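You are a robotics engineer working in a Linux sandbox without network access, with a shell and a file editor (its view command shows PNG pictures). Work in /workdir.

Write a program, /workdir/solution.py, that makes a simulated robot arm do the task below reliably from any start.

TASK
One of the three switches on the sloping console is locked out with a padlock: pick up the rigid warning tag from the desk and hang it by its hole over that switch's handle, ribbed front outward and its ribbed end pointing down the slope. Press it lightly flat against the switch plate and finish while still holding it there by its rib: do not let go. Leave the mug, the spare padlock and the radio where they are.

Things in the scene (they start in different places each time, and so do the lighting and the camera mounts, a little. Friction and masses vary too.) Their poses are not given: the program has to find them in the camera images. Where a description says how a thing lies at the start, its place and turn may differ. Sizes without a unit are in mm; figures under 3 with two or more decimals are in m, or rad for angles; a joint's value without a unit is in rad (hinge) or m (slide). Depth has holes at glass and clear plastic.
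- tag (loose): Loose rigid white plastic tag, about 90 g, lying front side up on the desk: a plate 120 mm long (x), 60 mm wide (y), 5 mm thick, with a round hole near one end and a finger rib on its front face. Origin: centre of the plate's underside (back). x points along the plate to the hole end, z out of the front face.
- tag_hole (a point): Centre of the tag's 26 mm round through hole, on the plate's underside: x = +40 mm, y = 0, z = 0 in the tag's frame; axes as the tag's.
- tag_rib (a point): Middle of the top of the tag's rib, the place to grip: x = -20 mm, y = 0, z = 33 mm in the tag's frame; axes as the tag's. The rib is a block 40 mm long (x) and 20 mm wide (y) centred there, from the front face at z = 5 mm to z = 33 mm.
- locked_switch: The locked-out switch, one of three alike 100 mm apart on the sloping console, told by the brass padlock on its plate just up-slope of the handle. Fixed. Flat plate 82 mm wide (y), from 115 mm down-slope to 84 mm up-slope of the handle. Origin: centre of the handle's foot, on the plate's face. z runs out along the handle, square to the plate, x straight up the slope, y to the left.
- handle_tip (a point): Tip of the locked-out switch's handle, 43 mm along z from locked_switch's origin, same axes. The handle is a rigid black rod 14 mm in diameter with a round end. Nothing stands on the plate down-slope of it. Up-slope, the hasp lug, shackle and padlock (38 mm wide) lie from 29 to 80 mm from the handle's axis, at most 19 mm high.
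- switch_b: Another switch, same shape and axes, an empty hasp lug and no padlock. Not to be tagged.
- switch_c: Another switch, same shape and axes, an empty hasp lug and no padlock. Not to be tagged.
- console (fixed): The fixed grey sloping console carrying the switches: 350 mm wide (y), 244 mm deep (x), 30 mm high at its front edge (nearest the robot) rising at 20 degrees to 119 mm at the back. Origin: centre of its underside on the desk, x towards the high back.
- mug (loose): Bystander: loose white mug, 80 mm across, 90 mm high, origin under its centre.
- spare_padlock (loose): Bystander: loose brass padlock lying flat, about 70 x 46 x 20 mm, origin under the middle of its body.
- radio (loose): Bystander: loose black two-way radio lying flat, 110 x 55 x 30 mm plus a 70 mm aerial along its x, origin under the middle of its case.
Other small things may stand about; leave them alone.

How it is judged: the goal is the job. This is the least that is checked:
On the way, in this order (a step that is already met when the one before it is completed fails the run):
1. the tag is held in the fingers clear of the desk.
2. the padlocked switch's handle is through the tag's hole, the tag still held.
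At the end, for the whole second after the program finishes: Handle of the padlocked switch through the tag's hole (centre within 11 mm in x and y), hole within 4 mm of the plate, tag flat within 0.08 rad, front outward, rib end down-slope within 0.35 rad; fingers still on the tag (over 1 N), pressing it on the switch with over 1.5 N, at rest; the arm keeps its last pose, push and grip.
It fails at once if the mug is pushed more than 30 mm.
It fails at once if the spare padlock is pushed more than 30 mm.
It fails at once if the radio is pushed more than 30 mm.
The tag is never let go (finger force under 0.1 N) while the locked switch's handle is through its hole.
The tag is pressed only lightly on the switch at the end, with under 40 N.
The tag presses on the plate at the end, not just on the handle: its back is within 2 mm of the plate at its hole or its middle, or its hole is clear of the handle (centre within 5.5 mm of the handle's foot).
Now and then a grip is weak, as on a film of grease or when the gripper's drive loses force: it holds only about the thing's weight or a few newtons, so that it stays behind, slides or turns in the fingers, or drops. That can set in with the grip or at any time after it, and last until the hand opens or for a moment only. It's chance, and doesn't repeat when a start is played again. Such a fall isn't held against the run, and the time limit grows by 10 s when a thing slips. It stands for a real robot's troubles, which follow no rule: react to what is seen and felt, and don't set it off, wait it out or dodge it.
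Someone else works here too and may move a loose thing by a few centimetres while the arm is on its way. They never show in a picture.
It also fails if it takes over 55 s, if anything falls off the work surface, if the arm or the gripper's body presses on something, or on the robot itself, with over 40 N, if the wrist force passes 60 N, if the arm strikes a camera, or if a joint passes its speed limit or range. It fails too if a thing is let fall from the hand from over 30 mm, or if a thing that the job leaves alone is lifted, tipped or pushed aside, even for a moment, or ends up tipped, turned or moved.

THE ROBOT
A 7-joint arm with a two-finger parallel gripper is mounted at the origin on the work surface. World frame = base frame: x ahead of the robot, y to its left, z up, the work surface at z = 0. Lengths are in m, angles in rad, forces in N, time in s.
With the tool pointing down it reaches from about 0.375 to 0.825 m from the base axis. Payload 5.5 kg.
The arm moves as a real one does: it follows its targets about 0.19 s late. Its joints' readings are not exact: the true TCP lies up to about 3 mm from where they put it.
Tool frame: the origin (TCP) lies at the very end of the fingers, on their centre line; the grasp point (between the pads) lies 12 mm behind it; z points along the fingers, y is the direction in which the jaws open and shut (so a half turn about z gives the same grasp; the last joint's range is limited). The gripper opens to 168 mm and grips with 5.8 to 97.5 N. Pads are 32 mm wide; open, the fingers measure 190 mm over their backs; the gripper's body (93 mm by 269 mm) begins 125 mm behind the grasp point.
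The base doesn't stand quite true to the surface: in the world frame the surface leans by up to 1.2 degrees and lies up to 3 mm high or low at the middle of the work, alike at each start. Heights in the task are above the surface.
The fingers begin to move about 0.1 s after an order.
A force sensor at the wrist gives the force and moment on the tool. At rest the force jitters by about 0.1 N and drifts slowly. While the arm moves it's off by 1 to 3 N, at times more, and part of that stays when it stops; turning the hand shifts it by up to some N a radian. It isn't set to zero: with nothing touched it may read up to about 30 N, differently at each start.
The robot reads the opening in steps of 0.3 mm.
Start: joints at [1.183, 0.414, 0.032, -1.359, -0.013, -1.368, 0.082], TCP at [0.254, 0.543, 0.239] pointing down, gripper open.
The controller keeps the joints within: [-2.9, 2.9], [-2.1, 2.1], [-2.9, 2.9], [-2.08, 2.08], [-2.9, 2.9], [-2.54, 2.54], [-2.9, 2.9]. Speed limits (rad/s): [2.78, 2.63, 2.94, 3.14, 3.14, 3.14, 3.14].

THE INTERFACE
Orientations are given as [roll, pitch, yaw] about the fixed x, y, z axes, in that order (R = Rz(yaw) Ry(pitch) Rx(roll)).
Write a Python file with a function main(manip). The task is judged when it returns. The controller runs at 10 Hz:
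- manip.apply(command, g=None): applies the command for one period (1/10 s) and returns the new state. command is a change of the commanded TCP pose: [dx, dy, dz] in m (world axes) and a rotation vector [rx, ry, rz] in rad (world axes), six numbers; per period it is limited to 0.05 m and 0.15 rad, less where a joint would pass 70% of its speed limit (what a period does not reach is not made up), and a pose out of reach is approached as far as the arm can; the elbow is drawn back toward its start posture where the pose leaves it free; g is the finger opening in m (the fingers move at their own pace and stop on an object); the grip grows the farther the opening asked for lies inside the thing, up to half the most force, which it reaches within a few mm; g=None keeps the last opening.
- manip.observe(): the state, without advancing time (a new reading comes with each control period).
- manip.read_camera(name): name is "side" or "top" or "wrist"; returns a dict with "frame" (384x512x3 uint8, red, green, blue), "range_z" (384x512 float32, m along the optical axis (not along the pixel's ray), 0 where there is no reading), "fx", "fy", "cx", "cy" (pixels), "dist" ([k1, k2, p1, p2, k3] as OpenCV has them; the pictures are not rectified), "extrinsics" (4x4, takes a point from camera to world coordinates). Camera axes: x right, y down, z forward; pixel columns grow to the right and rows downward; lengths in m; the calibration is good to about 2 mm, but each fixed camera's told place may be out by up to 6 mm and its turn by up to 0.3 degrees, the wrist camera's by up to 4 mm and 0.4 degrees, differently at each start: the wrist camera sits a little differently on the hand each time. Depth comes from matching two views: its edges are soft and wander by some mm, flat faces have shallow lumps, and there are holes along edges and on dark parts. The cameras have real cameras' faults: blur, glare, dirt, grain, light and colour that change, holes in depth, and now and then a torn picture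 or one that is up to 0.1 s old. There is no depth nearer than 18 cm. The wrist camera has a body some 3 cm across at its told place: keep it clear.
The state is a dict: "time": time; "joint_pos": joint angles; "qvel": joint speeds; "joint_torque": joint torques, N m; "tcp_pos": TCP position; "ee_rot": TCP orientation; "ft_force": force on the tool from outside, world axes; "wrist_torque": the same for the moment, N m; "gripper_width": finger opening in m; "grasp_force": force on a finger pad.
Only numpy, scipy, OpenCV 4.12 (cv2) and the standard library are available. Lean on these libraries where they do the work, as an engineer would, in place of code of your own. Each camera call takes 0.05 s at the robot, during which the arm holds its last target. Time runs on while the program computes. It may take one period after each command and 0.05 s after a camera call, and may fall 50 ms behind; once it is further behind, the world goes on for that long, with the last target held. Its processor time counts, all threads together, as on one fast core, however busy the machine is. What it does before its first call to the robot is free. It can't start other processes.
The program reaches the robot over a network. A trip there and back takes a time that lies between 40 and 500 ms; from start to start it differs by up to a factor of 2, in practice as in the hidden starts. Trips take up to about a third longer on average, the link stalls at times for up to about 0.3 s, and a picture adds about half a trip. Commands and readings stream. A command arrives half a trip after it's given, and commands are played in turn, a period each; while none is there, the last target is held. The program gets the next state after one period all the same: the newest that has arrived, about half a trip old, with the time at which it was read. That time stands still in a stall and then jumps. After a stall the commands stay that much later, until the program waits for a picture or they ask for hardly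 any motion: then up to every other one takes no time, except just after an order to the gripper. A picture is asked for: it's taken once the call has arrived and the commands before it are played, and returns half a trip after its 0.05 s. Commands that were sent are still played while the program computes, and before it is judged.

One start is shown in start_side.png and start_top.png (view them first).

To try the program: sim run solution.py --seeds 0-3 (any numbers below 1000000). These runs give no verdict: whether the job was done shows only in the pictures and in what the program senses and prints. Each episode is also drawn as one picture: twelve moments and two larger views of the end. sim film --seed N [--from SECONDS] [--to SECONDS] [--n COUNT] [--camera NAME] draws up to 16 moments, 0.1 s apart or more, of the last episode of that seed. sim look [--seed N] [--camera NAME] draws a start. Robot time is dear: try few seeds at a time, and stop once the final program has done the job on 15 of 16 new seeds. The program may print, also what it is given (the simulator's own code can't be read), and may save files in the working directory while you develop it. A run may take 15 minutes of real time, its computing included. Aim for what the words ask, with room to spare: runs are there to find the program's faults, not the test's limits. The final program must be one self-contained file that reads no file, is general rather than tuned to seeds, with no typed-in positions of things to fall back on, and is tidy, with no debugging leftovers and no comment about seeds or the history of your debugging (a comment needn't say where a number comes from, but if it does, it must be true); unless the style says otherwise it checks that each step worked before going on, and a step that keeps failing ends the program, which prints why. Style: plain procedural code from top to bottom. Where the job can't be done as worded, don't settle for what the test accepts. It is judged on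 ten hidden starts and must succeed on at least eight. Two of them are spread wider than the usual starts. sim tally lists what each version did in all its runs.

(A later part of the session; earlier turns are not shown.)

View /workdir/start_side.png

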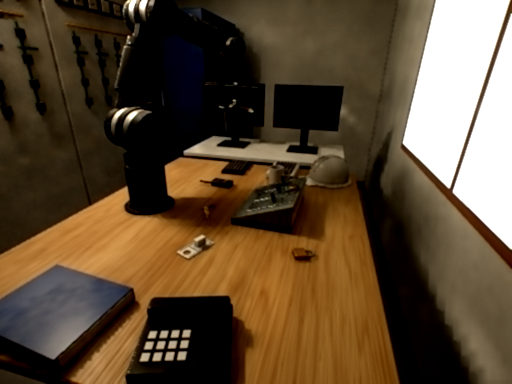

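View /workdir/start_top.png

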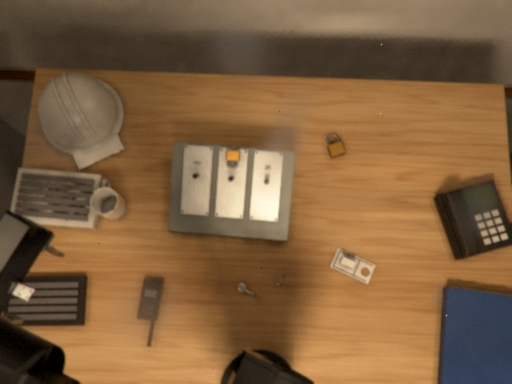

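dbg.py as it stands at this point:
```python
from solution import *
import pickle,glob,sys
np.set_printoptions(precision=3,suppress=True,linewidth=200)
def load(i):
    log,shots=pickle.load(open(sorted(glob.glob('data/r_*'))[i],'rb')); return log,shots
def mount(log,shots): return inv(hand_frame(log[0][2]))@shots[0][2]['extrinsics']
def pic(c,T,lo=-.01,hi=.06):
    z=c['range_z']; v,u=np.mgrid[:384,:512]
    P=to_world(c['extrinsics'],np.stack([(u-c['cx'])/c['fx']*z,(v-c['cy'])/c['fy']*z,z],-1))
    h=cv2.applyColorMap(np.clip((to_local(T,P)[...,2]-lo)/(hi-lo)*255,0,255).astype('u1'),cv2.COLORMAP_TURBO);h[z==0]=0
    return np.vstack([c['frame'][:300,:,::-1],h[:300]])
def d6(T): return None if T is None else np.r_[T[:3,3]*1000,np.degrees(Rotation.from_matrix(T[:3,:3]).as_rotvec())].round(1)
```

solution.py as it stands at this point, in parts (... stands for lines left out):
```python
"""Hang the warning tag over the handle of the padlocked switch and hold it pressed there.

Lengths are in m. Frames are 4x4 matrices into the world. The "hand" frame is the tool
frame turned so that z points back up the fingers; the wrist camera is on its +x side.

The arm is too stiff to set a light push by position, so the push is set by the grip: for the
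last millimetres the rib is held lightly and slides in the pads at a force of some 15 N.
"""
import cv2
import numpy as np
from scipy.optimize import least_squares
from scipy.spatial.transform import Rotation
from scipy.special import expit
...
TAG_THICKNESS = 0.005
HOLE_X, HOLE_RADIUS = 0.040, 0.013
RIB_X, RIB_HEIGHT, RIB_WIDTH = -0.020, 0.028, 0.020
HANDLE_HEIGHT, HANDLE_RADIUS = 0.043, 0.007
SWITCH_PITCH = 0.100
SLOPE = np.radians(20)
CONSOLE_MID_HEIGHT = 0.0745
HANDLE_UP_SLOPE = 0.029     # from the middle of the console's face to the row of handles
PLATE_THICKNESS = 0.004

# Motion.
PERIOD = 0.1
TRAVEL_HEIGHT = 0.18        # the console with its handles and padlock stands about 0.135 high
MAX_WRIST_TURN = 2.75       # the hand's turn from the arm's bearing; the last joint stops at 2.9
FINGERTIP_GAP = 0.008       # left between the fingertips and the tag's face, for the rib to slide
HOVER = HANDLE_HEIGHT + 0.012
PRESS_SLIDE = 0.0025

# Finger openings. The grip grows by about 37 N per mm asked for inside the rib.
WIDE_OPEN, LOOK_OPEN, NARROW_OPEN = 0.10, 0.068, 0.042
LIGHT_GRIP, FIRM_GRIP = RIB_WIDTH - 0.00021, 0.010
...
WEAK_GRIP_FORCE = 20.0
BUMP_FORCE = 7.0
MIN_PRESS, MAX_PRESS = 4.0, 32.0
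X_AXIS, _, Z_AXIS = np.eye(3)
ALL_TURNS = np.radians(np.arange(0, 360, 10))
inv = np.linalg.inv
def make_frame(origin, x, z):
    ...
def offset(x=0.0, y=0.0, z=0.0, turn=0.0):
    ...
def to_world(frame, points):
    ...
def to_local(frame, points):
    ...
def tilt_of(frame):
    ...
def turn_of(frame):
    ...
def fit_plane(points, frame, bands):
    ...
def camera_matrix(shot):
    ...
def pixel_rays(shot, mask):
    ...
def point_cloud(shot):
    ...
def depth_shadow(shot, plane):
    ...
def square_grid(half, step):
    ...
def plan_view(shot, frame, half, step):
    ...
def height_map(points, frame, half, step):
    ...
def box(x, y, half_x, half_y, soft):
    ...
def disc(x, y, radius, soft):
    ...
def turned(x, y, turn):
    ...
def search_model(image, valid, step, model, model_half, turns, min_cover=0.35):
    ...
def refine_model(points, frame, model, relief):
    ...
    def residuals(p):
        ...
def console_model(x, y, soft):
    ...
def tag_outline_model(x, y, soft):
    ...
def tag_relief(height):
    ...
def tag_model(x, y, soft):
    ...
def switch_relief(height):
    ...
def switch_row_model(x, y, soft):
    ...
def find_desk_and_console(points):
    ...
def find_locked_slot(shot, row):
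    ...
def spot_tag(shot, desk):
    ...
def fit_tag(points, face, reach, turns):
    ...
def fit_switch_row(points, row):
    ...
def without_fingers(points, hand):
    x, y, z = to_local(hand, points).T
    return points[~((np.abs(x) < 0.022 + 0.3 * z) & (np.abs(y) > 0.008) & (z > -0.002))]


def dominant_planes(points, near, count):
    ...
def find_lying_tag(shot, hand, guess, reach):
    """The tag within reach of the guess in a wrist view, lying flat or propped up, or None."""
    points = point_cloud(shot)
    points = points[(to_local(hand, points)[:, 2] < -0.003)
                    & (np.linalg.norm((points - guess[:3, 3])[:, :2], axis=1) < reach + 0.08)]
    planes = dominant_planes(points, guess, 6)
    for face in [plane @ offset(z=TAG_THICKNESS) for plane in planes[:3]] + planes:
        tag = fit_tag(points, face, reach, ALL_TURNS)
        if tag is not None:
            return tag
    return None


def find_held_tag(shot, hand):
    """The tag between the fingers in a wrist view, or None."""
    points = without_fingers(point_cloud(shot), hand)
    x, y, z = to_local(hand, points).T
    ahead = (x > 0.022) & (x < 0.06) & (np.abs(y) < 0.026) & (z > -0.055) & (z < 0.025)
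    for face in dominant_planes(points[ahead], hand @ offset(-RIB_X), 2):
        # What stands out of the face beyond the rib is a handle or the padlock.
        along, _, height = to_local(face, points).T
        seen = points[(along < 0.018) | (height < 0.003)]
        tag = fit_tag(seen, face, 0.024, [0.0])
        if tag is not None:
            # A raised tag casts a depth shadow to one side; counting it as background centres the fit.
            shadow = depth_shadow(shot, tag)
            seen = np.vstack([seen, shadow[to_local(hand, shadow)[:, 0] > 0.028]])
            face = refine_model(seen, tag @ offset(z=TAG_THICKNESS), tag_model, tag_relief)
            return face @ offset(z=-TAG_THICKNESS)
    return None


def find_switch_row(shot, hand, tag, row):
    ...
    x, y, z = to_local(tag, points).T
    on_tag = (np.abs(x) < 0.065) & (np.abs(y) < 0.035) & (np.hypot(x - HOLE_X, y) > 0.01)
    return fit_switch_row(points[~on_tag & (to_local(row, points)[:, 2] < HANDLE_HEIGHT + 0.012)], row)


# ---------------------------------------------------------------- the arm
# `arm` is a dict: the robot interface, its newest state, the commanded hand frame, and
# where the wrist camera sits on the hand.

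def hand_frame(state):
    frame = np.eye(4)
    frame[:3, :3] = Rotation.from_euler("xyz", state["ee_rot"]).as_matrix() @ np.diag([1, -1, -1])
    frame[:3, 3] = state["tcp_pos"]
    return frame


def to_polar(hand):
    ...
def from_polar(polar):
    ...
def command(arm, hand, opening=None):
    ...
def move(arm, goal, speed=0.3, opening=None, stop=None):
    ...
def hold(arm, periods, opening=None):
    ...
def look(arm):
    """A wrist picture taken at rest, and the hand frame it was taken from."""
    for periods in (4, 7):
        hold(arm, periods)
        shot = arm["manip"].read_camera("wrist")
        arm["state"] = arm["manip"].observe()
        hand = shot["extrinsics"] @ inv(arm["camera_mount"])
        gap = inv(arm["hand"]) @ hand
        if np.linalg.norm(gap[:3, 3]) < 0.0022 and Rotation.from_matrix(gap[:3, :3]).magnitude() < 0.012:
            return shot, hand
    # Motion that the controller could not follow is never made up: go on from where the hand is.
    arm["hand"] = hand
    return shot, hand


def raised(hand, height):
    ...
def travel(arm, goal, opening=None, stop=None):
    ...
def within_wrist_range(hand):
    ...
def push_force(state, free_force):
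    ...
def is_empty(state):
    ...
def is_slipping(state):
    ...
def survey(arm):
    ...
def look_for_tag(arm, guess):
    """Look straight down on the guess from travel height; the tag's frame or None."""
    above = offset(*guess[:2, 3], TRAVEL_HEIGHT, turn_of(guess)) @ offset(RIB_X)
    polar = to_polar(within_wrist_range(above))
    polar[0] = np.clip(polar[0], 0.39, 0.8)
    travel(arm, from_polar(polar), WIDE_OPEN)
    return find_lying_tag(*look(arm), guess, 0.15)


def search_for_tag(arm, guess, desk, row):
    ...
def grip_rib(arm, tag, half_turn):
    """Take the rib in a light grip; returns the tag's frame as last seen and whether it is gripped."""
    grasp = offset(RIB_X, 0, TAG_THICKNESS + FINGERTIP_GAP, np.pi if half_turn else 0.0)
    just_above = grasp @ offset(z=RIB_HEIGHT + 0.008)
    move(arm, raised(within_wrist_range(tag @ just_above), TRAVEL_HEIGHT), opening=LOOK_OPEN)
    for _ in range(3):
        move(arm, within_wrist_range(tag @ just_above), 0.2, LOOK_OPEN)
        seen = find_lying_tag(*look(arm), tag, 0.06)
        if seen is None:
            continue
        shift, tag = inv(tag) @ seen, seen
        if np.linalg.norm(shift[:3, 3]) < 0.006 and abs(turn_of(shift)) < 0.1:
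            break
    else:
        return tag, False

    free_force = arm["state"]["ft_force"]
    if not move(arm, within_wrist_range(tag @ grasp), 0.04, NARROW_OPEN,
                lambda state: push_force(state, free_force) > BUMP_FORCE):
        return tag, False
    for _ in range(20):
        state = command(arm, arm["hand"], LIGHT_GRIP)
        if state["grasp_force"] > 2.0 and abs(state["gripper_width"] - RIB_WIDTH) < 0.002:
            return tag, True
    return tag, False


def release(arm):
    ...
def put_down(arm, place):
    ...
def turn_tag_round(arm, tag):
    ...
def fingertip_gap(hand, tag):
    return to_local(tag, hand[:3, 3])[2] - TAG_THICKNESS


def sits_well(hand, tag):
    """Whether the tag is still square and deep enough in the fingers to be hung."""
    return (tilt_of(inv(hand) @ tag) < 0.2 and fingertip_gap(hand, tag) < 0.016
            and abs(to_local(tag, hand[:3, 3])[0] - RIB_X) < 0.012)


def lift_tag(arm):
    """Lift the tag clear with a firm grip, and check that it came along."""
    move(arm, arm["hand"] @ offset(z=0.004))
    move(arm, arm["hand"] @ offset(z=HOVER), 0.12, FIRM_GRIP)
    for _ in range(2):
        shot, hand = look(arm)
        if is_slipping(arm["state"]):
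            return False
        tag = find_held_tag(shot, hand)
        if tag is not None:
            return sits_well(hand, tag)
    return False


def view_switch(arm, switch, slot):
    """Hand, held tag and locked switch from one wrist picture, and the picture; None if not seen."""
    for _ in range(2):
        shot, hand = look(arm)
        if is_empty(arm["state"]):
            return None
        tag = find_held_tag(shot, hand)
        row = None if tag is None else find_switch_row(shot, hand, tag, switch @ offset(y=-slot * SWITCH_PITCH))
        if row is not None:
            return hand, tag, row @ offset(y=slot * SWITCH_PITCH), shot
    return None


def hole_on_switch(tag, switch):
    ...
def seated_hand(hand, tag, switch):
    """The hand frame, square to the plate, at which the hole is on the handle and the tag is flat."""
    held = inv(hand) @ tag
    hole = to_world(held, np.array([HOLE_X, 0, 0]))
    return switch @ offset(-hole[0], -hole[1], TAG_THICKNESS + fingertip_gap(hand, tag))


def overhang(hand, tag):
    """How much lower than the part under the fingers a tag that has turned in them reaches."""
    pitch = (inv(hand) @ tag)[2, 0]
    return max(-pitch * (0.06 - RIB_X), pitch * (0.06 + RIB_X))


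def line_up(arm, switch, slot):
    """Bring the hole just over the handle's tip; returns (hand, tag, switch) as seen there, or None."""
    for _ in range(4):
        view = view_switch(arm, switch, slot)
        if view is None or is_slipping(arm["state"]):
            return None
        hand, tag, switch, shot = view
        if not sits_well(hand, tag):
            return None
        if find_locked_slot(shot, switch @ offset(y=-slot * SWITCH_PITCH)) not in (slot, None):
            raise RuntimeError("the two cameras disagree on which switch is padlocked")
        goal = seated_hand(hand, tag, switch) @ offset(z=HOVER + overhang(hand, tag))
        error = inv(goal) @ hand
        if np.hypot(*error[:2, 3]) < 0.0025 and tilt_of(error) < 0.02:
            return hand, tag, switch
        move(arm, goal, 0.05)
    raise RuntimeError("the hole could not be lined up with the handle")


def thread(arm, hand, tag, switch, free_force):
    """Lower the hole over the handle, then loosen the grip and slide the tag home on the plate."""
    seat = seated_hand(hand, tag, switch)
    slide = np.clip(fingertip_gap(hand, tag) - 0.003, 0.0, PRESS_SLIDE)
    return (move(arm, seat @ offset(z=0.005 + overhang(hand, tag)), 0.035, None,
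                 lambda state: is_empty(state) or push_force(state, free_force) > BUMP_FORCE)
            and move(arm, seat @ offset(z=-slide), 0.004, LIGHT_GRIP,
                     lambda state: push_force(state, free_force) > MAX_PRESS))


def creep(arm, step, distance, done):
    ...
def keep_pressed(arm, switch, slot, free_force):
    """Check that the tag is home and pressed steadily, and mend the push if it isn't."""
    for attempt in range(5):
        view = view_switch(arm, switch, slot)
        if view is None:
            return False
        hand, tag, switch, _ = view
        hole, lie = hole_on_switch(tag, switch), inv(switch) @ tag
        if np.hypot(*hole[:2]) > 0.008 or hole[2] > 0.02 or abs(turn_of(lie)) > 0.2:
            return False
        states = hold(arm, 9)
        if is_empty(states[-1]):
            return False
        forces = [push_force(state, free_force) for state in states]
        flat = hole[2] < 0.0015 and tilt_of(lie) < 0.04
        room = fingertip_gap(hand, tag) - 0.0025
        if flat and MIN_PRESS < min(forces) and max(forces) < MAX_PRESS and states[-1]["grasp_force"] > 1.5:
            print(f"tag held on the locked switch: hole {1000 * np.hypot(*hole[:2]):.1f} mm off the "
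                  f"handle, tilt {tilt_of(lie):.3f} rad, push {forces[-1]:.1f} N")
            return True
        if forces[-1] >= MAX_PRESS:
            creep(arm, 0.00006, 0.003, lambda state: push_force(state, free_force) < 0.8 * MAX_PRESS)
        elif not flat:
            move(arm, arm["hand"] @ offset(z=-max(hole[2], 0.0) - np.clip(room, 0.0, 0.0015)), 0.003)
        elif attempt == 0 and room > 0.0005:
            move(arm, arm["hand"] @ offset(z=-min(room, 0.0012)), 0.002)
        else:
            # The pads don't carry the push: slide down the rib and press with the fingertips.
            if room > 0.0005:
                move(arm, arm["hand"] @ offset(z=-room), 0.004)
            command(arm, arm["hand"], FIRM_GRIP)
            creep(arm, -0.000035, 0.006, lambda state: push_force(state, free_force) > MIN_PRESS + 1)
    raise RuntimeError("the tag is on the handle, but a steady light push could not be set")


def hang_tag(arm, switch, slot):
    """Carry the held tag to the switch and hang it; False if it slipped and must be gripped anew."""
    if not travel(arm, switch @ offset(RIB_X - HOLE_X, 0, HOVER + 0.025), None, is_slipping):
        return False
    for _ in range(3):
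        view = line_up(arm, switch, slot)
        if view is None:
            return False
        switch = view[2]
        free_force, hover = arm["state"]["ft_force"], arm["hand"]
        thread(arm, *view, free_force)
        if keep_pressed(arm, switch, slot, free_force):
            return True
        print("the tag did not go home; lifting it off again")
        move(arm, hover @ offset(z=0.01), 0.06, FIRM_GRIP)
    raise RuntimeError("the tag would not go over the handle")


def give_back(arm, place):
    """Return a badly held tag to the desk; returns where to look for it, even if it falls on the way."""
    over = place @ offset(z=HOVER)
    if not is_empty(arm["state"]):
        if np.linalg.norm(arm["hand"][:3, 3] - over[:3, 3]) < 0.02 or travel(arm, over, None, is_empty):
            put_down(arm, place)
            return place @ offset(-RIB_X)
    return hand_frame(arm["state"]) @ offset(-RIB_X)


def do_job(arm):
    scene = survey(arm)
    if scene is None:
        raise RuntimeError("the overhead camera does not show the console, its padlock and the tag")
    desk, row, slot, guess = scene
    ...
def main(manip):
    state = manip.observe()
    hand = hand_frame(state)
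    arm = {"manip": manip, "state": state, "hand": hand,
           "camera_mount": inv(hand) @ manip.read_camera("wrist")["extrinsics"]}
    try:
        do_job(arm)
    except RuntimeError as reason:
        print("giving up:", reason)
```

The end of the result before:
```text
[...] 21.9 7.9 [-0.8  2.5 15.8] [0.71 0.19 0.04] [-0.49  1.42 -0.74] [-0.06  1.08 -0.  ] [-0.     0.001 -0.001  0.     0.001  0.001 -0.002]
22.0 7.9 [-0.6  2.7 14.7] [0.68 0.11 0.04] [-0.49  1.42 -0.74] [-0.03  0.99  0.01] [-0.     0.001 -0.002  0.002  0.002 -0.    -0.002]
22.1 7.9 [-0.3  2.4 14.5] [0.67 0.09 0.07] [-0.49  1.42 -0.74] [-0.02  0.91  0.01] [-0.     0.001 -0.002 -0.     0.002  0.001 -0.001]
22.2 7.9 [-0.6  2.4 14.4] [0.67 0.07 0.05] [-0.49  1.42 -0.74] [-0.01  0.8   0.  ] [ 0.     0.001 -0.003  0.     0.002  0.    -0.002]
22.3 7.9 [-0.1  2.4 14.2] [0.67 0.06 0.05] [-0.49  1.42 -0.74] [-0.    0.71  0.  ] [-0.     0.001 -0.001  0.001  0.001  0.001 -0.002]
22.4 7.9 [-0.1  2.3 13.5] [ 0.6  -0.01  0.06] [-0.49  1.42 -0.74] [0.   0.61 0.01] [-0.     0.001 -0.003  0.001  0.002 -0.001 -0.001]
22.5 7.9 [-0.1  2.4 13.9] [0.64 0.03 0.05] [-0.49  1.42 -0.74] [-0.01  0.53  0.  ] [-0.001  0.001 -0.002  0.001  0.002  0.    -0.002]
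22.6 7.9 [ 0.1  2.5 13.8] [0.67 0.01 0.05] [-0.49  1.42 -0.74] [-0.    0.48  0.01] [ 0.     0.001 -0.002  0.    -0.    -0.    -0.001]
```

```bash
cd /workdir; python3 -c "
from dbg import *
rows=[]
for i in (-10,-9,-3):
  log,shots=load(i); m=mount(log,shots); print(log[-1][2]['tcp_pos'],m.round(4))
  ims=[]
  for k in(0,2):
    c=shots[k][2]; h=c['extrinsics']@inv(m); p=pic(c,h,-.015,.045)
    ims.append(cv2.resize(np.vstack([p[165:275],p[465:575]]),None,fx=2,fy=2,interpolation=cv2.INTER_NEAREST))
  rows.append(np.hstack(ims))
cv2.imwrite('m.png',np.vstack(rows))
"
```

View /workdir/m.png

```text
[0.542 0.085 0.078] [[-0.    -0.981 -0.195  0.068]
 [-1.     0.    -0.    -0.017]
 [ 0.     0.195 -0.981  0.236]
 [ 0.     0.     0.     1.   ]]
[0.503 0.065 0.079] [[-0.    -0.981 -0.195  0.068]
 [-1.     0.    -0.    -0.017]
 [ 0.     0.195 -0.981  0.236]
 [ 0.     0.     0.     1.   ]]
[0.602 0.13  0.077] [[-0.    -0.981 -0.195  0.068]
 [-1.     0.    -0.    -0.017]
 [ 0.     0.195 -0.981  0.236]
 [ 0.     0.     0.     1.   ]]
```

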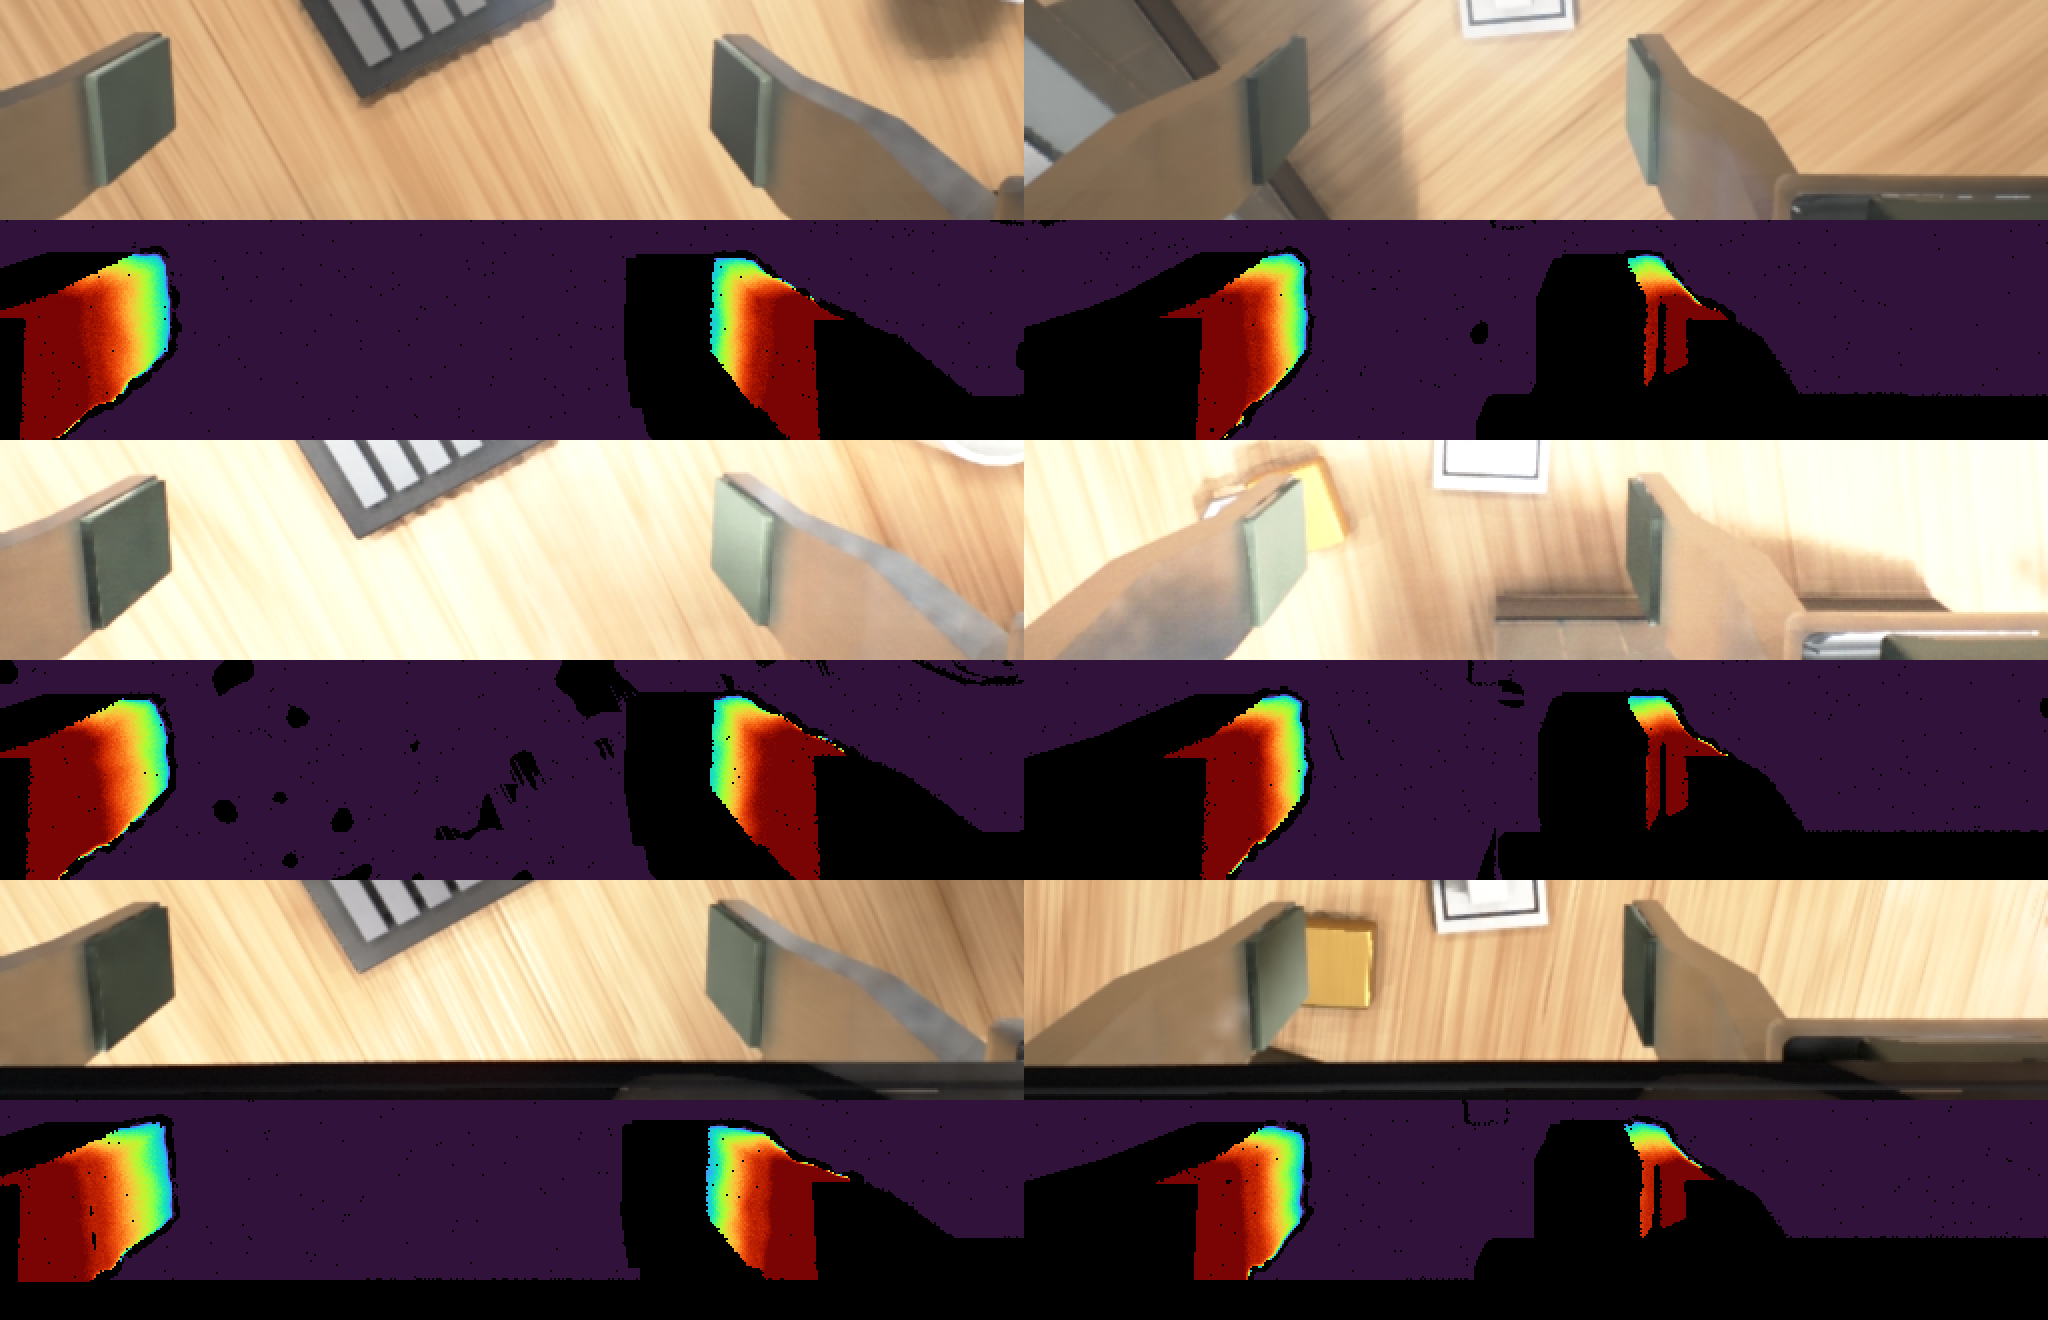

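```bash
cd /workdir; python3 -c "
from dbg import *
for i in range(-10,0):
  log,shots=load(i); m=mount(log,shots); o=[]
  for k in(0,2):
    c=shots[k][2]; L=to_local(c['extrinsics']@inv(m),point_cloud(c)); w=.084 if k==0 else .05
    for sg in(1,-1):
      q=L[(L[:,2]>-.02)&(L[:,2]<.05)&(abs(L[:,1]*sg-w)<.02)&(abs(L[:,0])<.03)]; n=len(q)
      pad=q[(abs(q[:,0])<.01)&(q[:,2]<.025)]; fr=q[(q[:,2]<.025)&(q[:,2]>.005)]
      o+=[np.percentile(fr[:,0],90),np.median(pad[:,1])-sg*w if len(pad) else 0,np.sort(q[:,2])[30]]
  print(log[-1][2]['tcp_pos'],(np.array(o)*1e3).round(1))
"
```

```text
[0.542 0.085 0.078] [ 12.4   0.3  -2.3  11.5   1.    2.7  12.5   0.6  -1.1  12.6 -11.2   7.6]
[0.503 0.065 0.079] [ 12.4   0.1   1.6  12.3   0.8   4.8  12.5   0.1  -0.6  13.  -11.9   9.3]
[0.603 0.134 0.082] [13.   3.7 -1.2 13.   4.9  4.2 12.9  3.6  0.1 13.9 -9.4  9.6]
[ 0.541 -0.027  0.164] [ 14.8   1.6   0.3  14.7   2.    5.   15.    1.2   0.8  14.9 -14.8   9.6]
[ 0.572 -0.028  0.082] [ 14.8   1.6   0.3  14.7   2.    5.   15.1   1.5   0.3  14.9 -12.6  10. ]
[0.499 0.109 0.08 ] [ 13.4   0.2   1.9  14.7   0.7   5.7  13.7  -0.2   0.5  14.7 -17.   11. ]
[0.574 0.176 0.081] [18.1 -0.2 -1.1 18.   1.   2.7 18.3  0.4 -3.3 18.3  0.   8.8]
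[0.602 0.13  0.077] [ 14.8   0.8  -4.4  15.1   1.5   0.7  15.    1.9  -3.9  15.8 -15.8   4.8]
[0.459 0.027 0.079] [ 14.2   1.6   0.2  14.1   2.5   4.   13.9   2.4   0.2  14.8 -12.4   7.4]
[0.456 0.095 0.078] [14.4  1.5 -0.7 13.2  2.9  4.8 14.3  1.9 -0.6 14.2  0.  12.6]
```

```bash
cd /workdir; python3 -c "
from dbg import *
for i in range(-10,0):
  log,shots=load(i); m=mount(log,shots)
  c=shots[0][2]; L=to_local(c['extrinsics']@inv(m),point_cloud(c))
  q=L[(L[:,2]>-.02)&(L[:,2]<.05)&(abs(abs(L[:,1])-.084)<.02)&(abs(L[:,0])<.03)]; z=np.sort(q[:,2])
  print(log[-1][2]['tcp_pos'],len(z),(z[[50,100,200,300,450,600,900]]*1e3).round(1),(np.percentile(z,[5,10,20])*1e3).round(1))
"
```

```text
[0.542 0.085 0.078] 2700 [-0.6  2.9  6.1  9.  13.  17.  24.1] [ 4.2  8.2 15.5]
[0.503 0.065 0.079] 2527 [ 3.   5.3  8.4 11.1 15.5 19.4 26.3] [ 6.1  9.8 17. ]
[0.603 0.134 0.082] 2595 [ 1.8  4.6  8.2 10.7 14.7 18.5 25.7] [ 6.   9.9 16.3]
[ 0.541 -0.027  0.164] 2611 [ 1.7  5.4  8.3 11.1 14.8 18.3 24.8] [ 6.5 10.  16.5]
[ 0.572 -0.028  0.082] 2611 [ 1.7  5.4  8.3 11.1 14.7 18.3 24.8] [ 6.5 10.  16.5]
[0.499 0.109 0.08 ] 2556 [ 4.4  6.5  9.8 12.3 16.  19.5 26. ] [ 7.5 11.2 17.4]
[0.574 0.176 0.081] 2586 [ 0.2  3.4  6.5  9.4 13.2 16.8 23.8] [ 4.3  8.1 14.8]
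[0.602 0.13  0.077] 2741 [-2.3  1.   3.8  6.5 10.9 14.8 21.6] [ 2.   6.  13.4]
[0.459 0.027 0.079] 2637 [ 1.4  4.4  7.4 10.3 14.1 17.8 24.7] [ 5.5  9.1 16. ]
[0.456 0.095 0.078] 2621 [ 1.5  4.8  7.6 10.7 14.5 18.3 25.1] [ 5.8  9.7 16.4]
```

```bash
cd /workdir; python3 - <<'E'
s=open('solution.py').read()
def rep(a,b):
    global s
    assert s.count(a)==1,(s.count(a),a); s=s.replace(a,b)
rep('''Lengths are in m. Frames are 4x4 matrices into the world. The "hand" frame is the tool
frame turned so that z points back up the fingers; the wrist camera is on its +x side.
''','''Lengths are in m. Frames are 4x4 matrices into the world. The "hand" frame lies at the TCP and
has the axes of a properly held tag. The tool leans from the hand's z toward its x, the side of
the wrist camera and the tag's hole, which keeps the wrist within reach at a console near the base.
''')
rep('''FINGERTIP_GAP = 0.008 ''','''FINGERTIP_GAP = 0.009 ''')
rep('''# Motion.
''','''# The gripper.
TOOL_LEAN = np.radians(10)
TOOL_IN_HAND = Rotation.from_euler("y", TOOL_LEAN).as_matrix()   # with z back up the fingers
FINGERTIP_DROP = 0.016 * np.sin(TOOL_LEAN)    # of the pads' lower corners below the TCP
FINGERTIP_BLUR = 0.0063     # 5th percentile of the open fingertips' height in a true depth picture

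# Motion.
''')
rep('''    x, y, z = to_local(hand, points).T
    return points[~((np.abs(x) < 0.022 + 0.3 * z) & (np.abs(y) > 0.008) & (z > -0.002))]
''','''    x, y, z = (to_local(hand, points) @ TOOL_IN_HAND).T
    return points[~((np.abs(x) < 0.022 + 0.3 * z) & (np.abs(y) > 0.008) & (z > -0.002))]


def camera_height_error(shot, hand, opening):
    """How far up the tool's axis the wrist camera misplaces things, judged by the open fingertips."""
    x, y, z = (to_local(hand, point_cloud(shot)) @ TOOL_IN_HAND).T
    tips = z[(np.abs(x) < 0.03) & (np.abs(np.abs(y) - opening / 2) < 0.02) & (z > -0.02) & (z < 0.05)]
    if len(tips) < 1500:
        return 0.0
    return np.clip(np.percentile(tips, 5) - FINGERTIP_BLUR, -0.006, 0.003)
''')
rep("[:, 2] < -0.003)\n","[:, 2] < -0.006)\n")
rep('''    frame[:3, :3] = Rotation.from_euler("xyz", state["ee_rot"]).as_matrix() @ np.diag([1, -1, -1])
''','''    tool = Rotation.from_euler("xyz", state["ee_rot"]).as_matrix()
    frame[:3, :3] = tool @ np.diag([1, -1, -1]) @ TOOL_IN_HAND.T
''')
rep('''# where the wrist camera sits on the hand.''','''# where the wrist camera sits on the hand, as told and as corrected.''')
rep('''        hand = shot["extrinsics"] @ inv(arm["camera_mount"])
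''','''        hand = shot["extrinsics"] @ inv(arm["told_mount"])
        shot = dict(shot, extrinsics=hand @ arm["true_mount"])
''')
rep('''    arm = {"manip": manip, "state": state, "hand": hand,
           "camera_mount": inv(hand) @ manip.read_camera("wrist")["extrinsics"]}
''','''    shot = manip.read_camera("wrist")
    mount = inv(hand) @ shot["extrinsics"]
    correction = -camera_height_error(shot, hand, state["gripper_width"]) * TOOL_IN_HAND[:, 2]
    arm = {"manip": manip, "state": state, "hand": hand,
           "told_mount": mount, "true_mount": offset(*correction) @ mount}
''')
rep("TRAVEL_HEIGHT, turn_of(guess)) @ offset(RIB_X)","TRAVEL_HEIGHT, turn_of(guess))")
rep("TAG_THICKNESS + FINGERTIP_GAP, np.pi if half_turn else 0.0)\n    just_above = grasp @ offset(z=RIB_HEIGHT + 0.008)",
    "TAG_THICKNESS + FINGERTIP_GAP + FINGERTIP_DROP, np.pi if half_turn else 0.0)\n    just_above = grasp @ offset(z=RIB_HEIGHT + 0.005)")
rep('''        seen = find_lying_tag(*look(arm), tag, 0.06)
        if seen is None:
            continue
        shift, tag = inv(tag) @ seen, seen
        if np.linalg.norm(shift[:3, 3]) < 0.006 and abs(turn_of(shift)) < 0.1:
            break
''','''        shot, hand = look(arm)
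        seen = find_lying_tag(shot, hand, tag, 0.06)
        if seen is None:
            continue
        tag = seen
        error = inv(tag @ just_above) @ hand
        if np.linalg.norm(error[:3, 3]) < 0.006 and abs(turn_of(error)) < 0.1:
            break
''')
rep("return to_local(tag, hand[:3, 3])[2] - TAG_THICKNESS","return to_local(tag, hand[:3, 3])[2] - TAG_THICKNESS - FINGERTIP_DROP")
rep("fingertip_gap(hand, tag) < 0.016","fingertip_gap(hand, tag) < 0.015")
rep("return switch @ offset(-hole[0], -hole[1], TAG_THICKNESS + fingertip_gap(hand, tag))","return switch @ offset(-hole[0], -hole[1], to_local(tag, hand[:3, 3])[2])")
a=s.index("def line_up"); b=s.index("def thread")
s=s[:a]+'''def line_up(arm, view, slot):
    """Bring the hole just over the handle's tip; returns the view from there, or None on a slip."""
    for _ in range(5):
        if view is None or is_slipping(arm["state"]):
            return None
        hand, tag, switch, _ = view
        if not sits_well(hand, tag):
            return None
        goal = seated_hand(hand, tag, switch) @ offset(z=HOVER + overhang(hand, tag))
        error = inv(goal) @ hand
        if np.hypot(*error[:2, 3]) < 0.0025 and tilt_of(error) < 0.02 and abs(turn_of(error)) < 0.03:
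            return view
        move(arm, goal, 0.06)
        view = view_switch(arm, switch, slot)
    raise RuntimeError("the hole could not be lined up with the handle")


'''+s[b:]
a=s.index("def hang_tag"); b=s.index("def give_back")
s=s[:a]+'''def hang_tag(arm, switch, slot):
    """Carry the held tag to the switch and hang it; False if it slipped and must be gripped anew."""
    # Stop a little up-slope first, from where the wrist camera sees the padlock too.
    if not travel(arm, switch @ offset(RIB_X - HOLE_X + 0.025, 0, HOVER + 0.03), None, is_slipping):
        return False
    view = view_switch(arm, switch, slot)
    if view is None:
        return False
    _, _, switch, shot = view
    if find_locked_slot(shot, switch @ offset(y=-slot * SWITCH_PITCH)) not in (slot, None):
        raise RuntimeError("the two cameras disagree on which switch is padlocked")

    for _ in range(3):
        view = line_up(arm, view, slot)
        if view is None:
            return False
        hand, tag, switch, _ = view
        free_force, hover = arm["state"]["ft_force"], arm["hand"]
        thread(arm, hand, tag, switch, free_force)
        if keep_pressed(arm, switch, slot, free_force):
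            return True
        print("the tag did not go home; lifting it off again")
        move(arm, hover @ offset(z=0.01), 0.06, FIRM_GRIP)
        view = view_switch(arm, switch, slot)
    raise RuntimeError("the tag would not go over the handle")


'''+s[b:]
rep("push_force(state, free_force) < 0.8 * MAX_PRESS","push_force(state, free_force) < 0.75 * MAX_PRESS")
open('solution.py','w').write(s)
w=open('wrap.py').read()
w=w.replace("    fz=[]","    w('camera_height_error',lambda r,a:round(r*1e3,1)); w('find_locked_slot',lambda r,a:r)\n    fz=[]")
open('wrap.py','w').write(w)
E
cat solution.py wrap.py > dev.py; sim run dev.py --seeds 4,7,8,9 2>&1 || true
```

```text
seed 4: ran (24.99 s, 0.82 s of it while the program computed)
  peaks (forces smoothed over 0.04 s; joint_speed as a share of its limit): {'wrist_N': 17.06, 'joint_speed': 0.24}
  printed:
    0.0 camera_height_error -4.3
    0.0 find_locked_slot 1
    4.9 find_lying_tag [596.9, -303.9, -0.5, 1.0, -0.8, -75.5]
    7.1 find_lying_tag [597.2, -304.7, -0.3, 0.9, -0.8, -75.5]
    9.0 grip_rib (True, np.float64(0.81))
    10.9 lift_tag True
    14.5 view_switch ('inhand', [19.6, 2.3, -15.6, 0.1, 0.2, 0.2], 'hole', [11.7, -1.2, 69.3, 0.0, 0.0, -0.2], 'q34', [0.13, -1.77], 'grip 48.7')
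    14.5 find_locked_slot 1
    16.1 view_switch ('inhand', [19.5, 2.2, -15.7, 0.1, 0.1, -0.1], 'hole', [-1.9, -1.0, 55.0, 0.0, 0.2, -0.1], 'q34', [0.05, -1.79], 'grip 48.7')
    20.3 thread True
    21.0 view_switch ('inhand', [19.9, 1.5, -13.9, 0.0, 0.3, 0.6], 'hole', [1.4, -0.0, 0.2, 0.0, 0.2, 0.6], 'q34', [-0.08, -1.75], 'grip 7.9')
    tag held on the locked switch: hole 1.4 mm off the handle, tilt 0.004 rad, push 17.5 N
    push -0 -1 0 -0 0 0 0 0 0 0 0 -0 0 0 -0 0 0 16 16 16 16 16 16 16 16 17 17 17 17 17 18 18 17 18 17 17 18 18 17 18 17 17 18 18 18 18 17 18 18 18 grip 7.9
seed 7: ran (23.22 s, 0.81 s of it while the program computed)
  peaks (forces smoothed over 0.04 s; joint_speed as a share of its limit): {'wrist_N': 15.61, 'joint_speed': 0.28}
  printed:
    0.0 camera_height_error -0.8
    0.0 find_locked_slot -1
    4.1 find_lying_tag [453.0, -186.7, -1.9, 0.4, -0.6, -35.5]
    6.3 find_lying_tag [453.7, -186.6, -1.8, 0.6, -0.6, -36.1]
    8.1 grip_rib (True, np.float64(0.19))
    10.0 lift_tag True
    13.0 view_switch ('inhand', [19.9, 3.2, -16.0, 0.1, 0.1, 0.5], 'hole', [24.5, 1.6, 70.1, 0.3, -0.7, -0.1], 'q34', [-0.17, -2.06], 'grip 48.7')
    13.0 find_locked_slot -1
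    14.5 view_switch ('inhand', [19.9, 3.2, -16.0, 0.1, -0.0, 0.2], 'hole', [-0.7, -0.0, 55.8, 0.1, -0.1, -0.1], 'q34', [-0.4, -2.07], 'grip 48.7')
    18.6 thread True
    19.3 view_switch ('inhand', [20.6, 2.6, -14.0, -0.1, 0.2, 0.4], 'hole', [1.8, -0.5, 0.2, -0.2, 0.1, 0.6], 'q34', [-0.43, -2.07], 'grip 7.8')
    tag held on the locked switch: hole 1.8 mm off the handle, tilt 0.004 rad, push 16.5 N
    push -0 -0 -0 -0 0 -0 -0 0 0 -0 0 -0 -0 -0 0 0 0 15 16 16 16 15 16 16 16 16 17 17 17 17 17 17 17 17 17 17 17 16 17 16 16 16 16 17 17 17 17 17 17 17 grip 7.8
seed 8: ran (27.98 s, 0.78 s of it while the program computed)
  peaks (forces smoothed over 0.04 s; joint_speed as a share of its limit): {'wrist_N': 14.84, 'joint_speed': 0.27}; upsets: ['tag was moved 16 mm at 3.9 s']
  printed:
    0.0 camera_height_error -0.5
    0.0 find_locked_slot 0
    5.5 find_lying_tag [568.5, -220.6, 1.7, 0.8, -0.6, -94.2]
    7.8 find_lying_tag [569.5, -220.7, 1.3, 0.9, -0.6, -94.8]
    9.7 grip_rib (True, np.float64(1.15))
    11.6 lift_tag True
    15.4 view_switch ('inhand', [17.5, 3.1, -23.1, -0.2, 6.6, 0.2], 'hole', [22.6, -1.3, 57.9, -0.4, 6.2, -2.1], 'q34', [-0.08, -2.06], 'grip 48.8')
    15.4 find_locked_slot 0
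    16.9 view_switch ('inhand', [17.6, 3.1, -23.1, -0.1, 6.6, -0.0], 'hole', [1.4, -0.2, 58.1, -0.1, 6.5, 0.2], 'q34', [-0.29, -2.07], 'grip 48.7')
    23.3 thread True
    24.0 view_switch ('inhand', [21.3, 2.3, -19.1, 0.0, 0.3, -0.0], 'hole', [4.3, -0.8, 0.1, 0.0, 0.2, -0.3], 'q34', [-0.36, -2.07], 'grip 7.6')
    tag held on the locked switch: hole 4.4 mm off the handle, tilt 0.004 rad, push 15.5 N
    push 2 2 2 1 1 2 2 2 2 2 2 2 1 2 1 2 2 2 14 15 14 14 14 14 14 15 16 16 16 16 16 16 16 15 16 15 16 16 16 16 16 16 16 15 16 16 16 16 16 15 grip 7.6
seed 9: ran (26.09 s, 0.82 s of it while the program computed)
  peaks (forces smoothed over 0.04 s; joint_speed as a share of its limit): {'wrist_N': 15.91, 'joint_speed': 0.24}; upsets: ['tag was moved 22 mm at 4.2 s']
  printed:
    0.0 camera_height_error -0.1
    0.0 find_locked_slot 1
    5.8 find_lying_tag [412.5, -433.2, -2.3, 1.1, -1.2, -83.4]
    8.0 find_lying_tag [413.1, -433.0, -2.4, 0.8, -1.0, -83.6]
    9.8 grip_rib (True, np.float64(0.59))
    11.6 lift_tag True
    15.9 view_switch ('inhand', [19.1, 0.6, -16.5, 0.1, -0.1, -0.0], 'hole', [24.4, 1.3, 65.7, 0.2, -0.0, -0.3], 'q34', [0.22, -1.7], 'grip 48.7')
    15.9 find_locked_slot 1
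    17.4 view_switch ('inhand', [19.1, 0.5, -16.4, -0.0, -0.1, -0.6], 'hole', [-1.4, -1.1, 56.4, -0.1, -0.2, -0.2], 'q34', [0.1, -1.75], 'grip 48.7')
    21.6 thread True
    22.2 view_switch ('inhand', [19.5, -0.2, -15.1, 0.0, 0.1, 0.1], 'hole', [2.4, -0.3, 0.2, 0.0, -0.0, -0.2], 'q34', [-0.05, -1.7], 'grip 7.7')
    tag held on the locked switch: hole 2.4 mm off the handle, tilt 0.001 rad, push 16.4 N
    push 0 -0 -0 0 0 0 -0 -0 -0 -0 0 0 -0 0 -0 0 -0 1 14 15 15 15 15 15 15 16 16 16 16 16 17 16 16 16 16 16 16 16 16 16 16 16 16 16 16 16 16 16 16 16 grip 7.8
seed 4 drawn, picture: /workdir/pics/film_23_4.png
seed 7 drawn, picture: /workdir/pics/film_23_7.png
seed 8 drawn, picture: /workdir/pics/film_23_8.png
seed 9 drawn, picture: /workdir/pics/film_23_9.png
4 run
```

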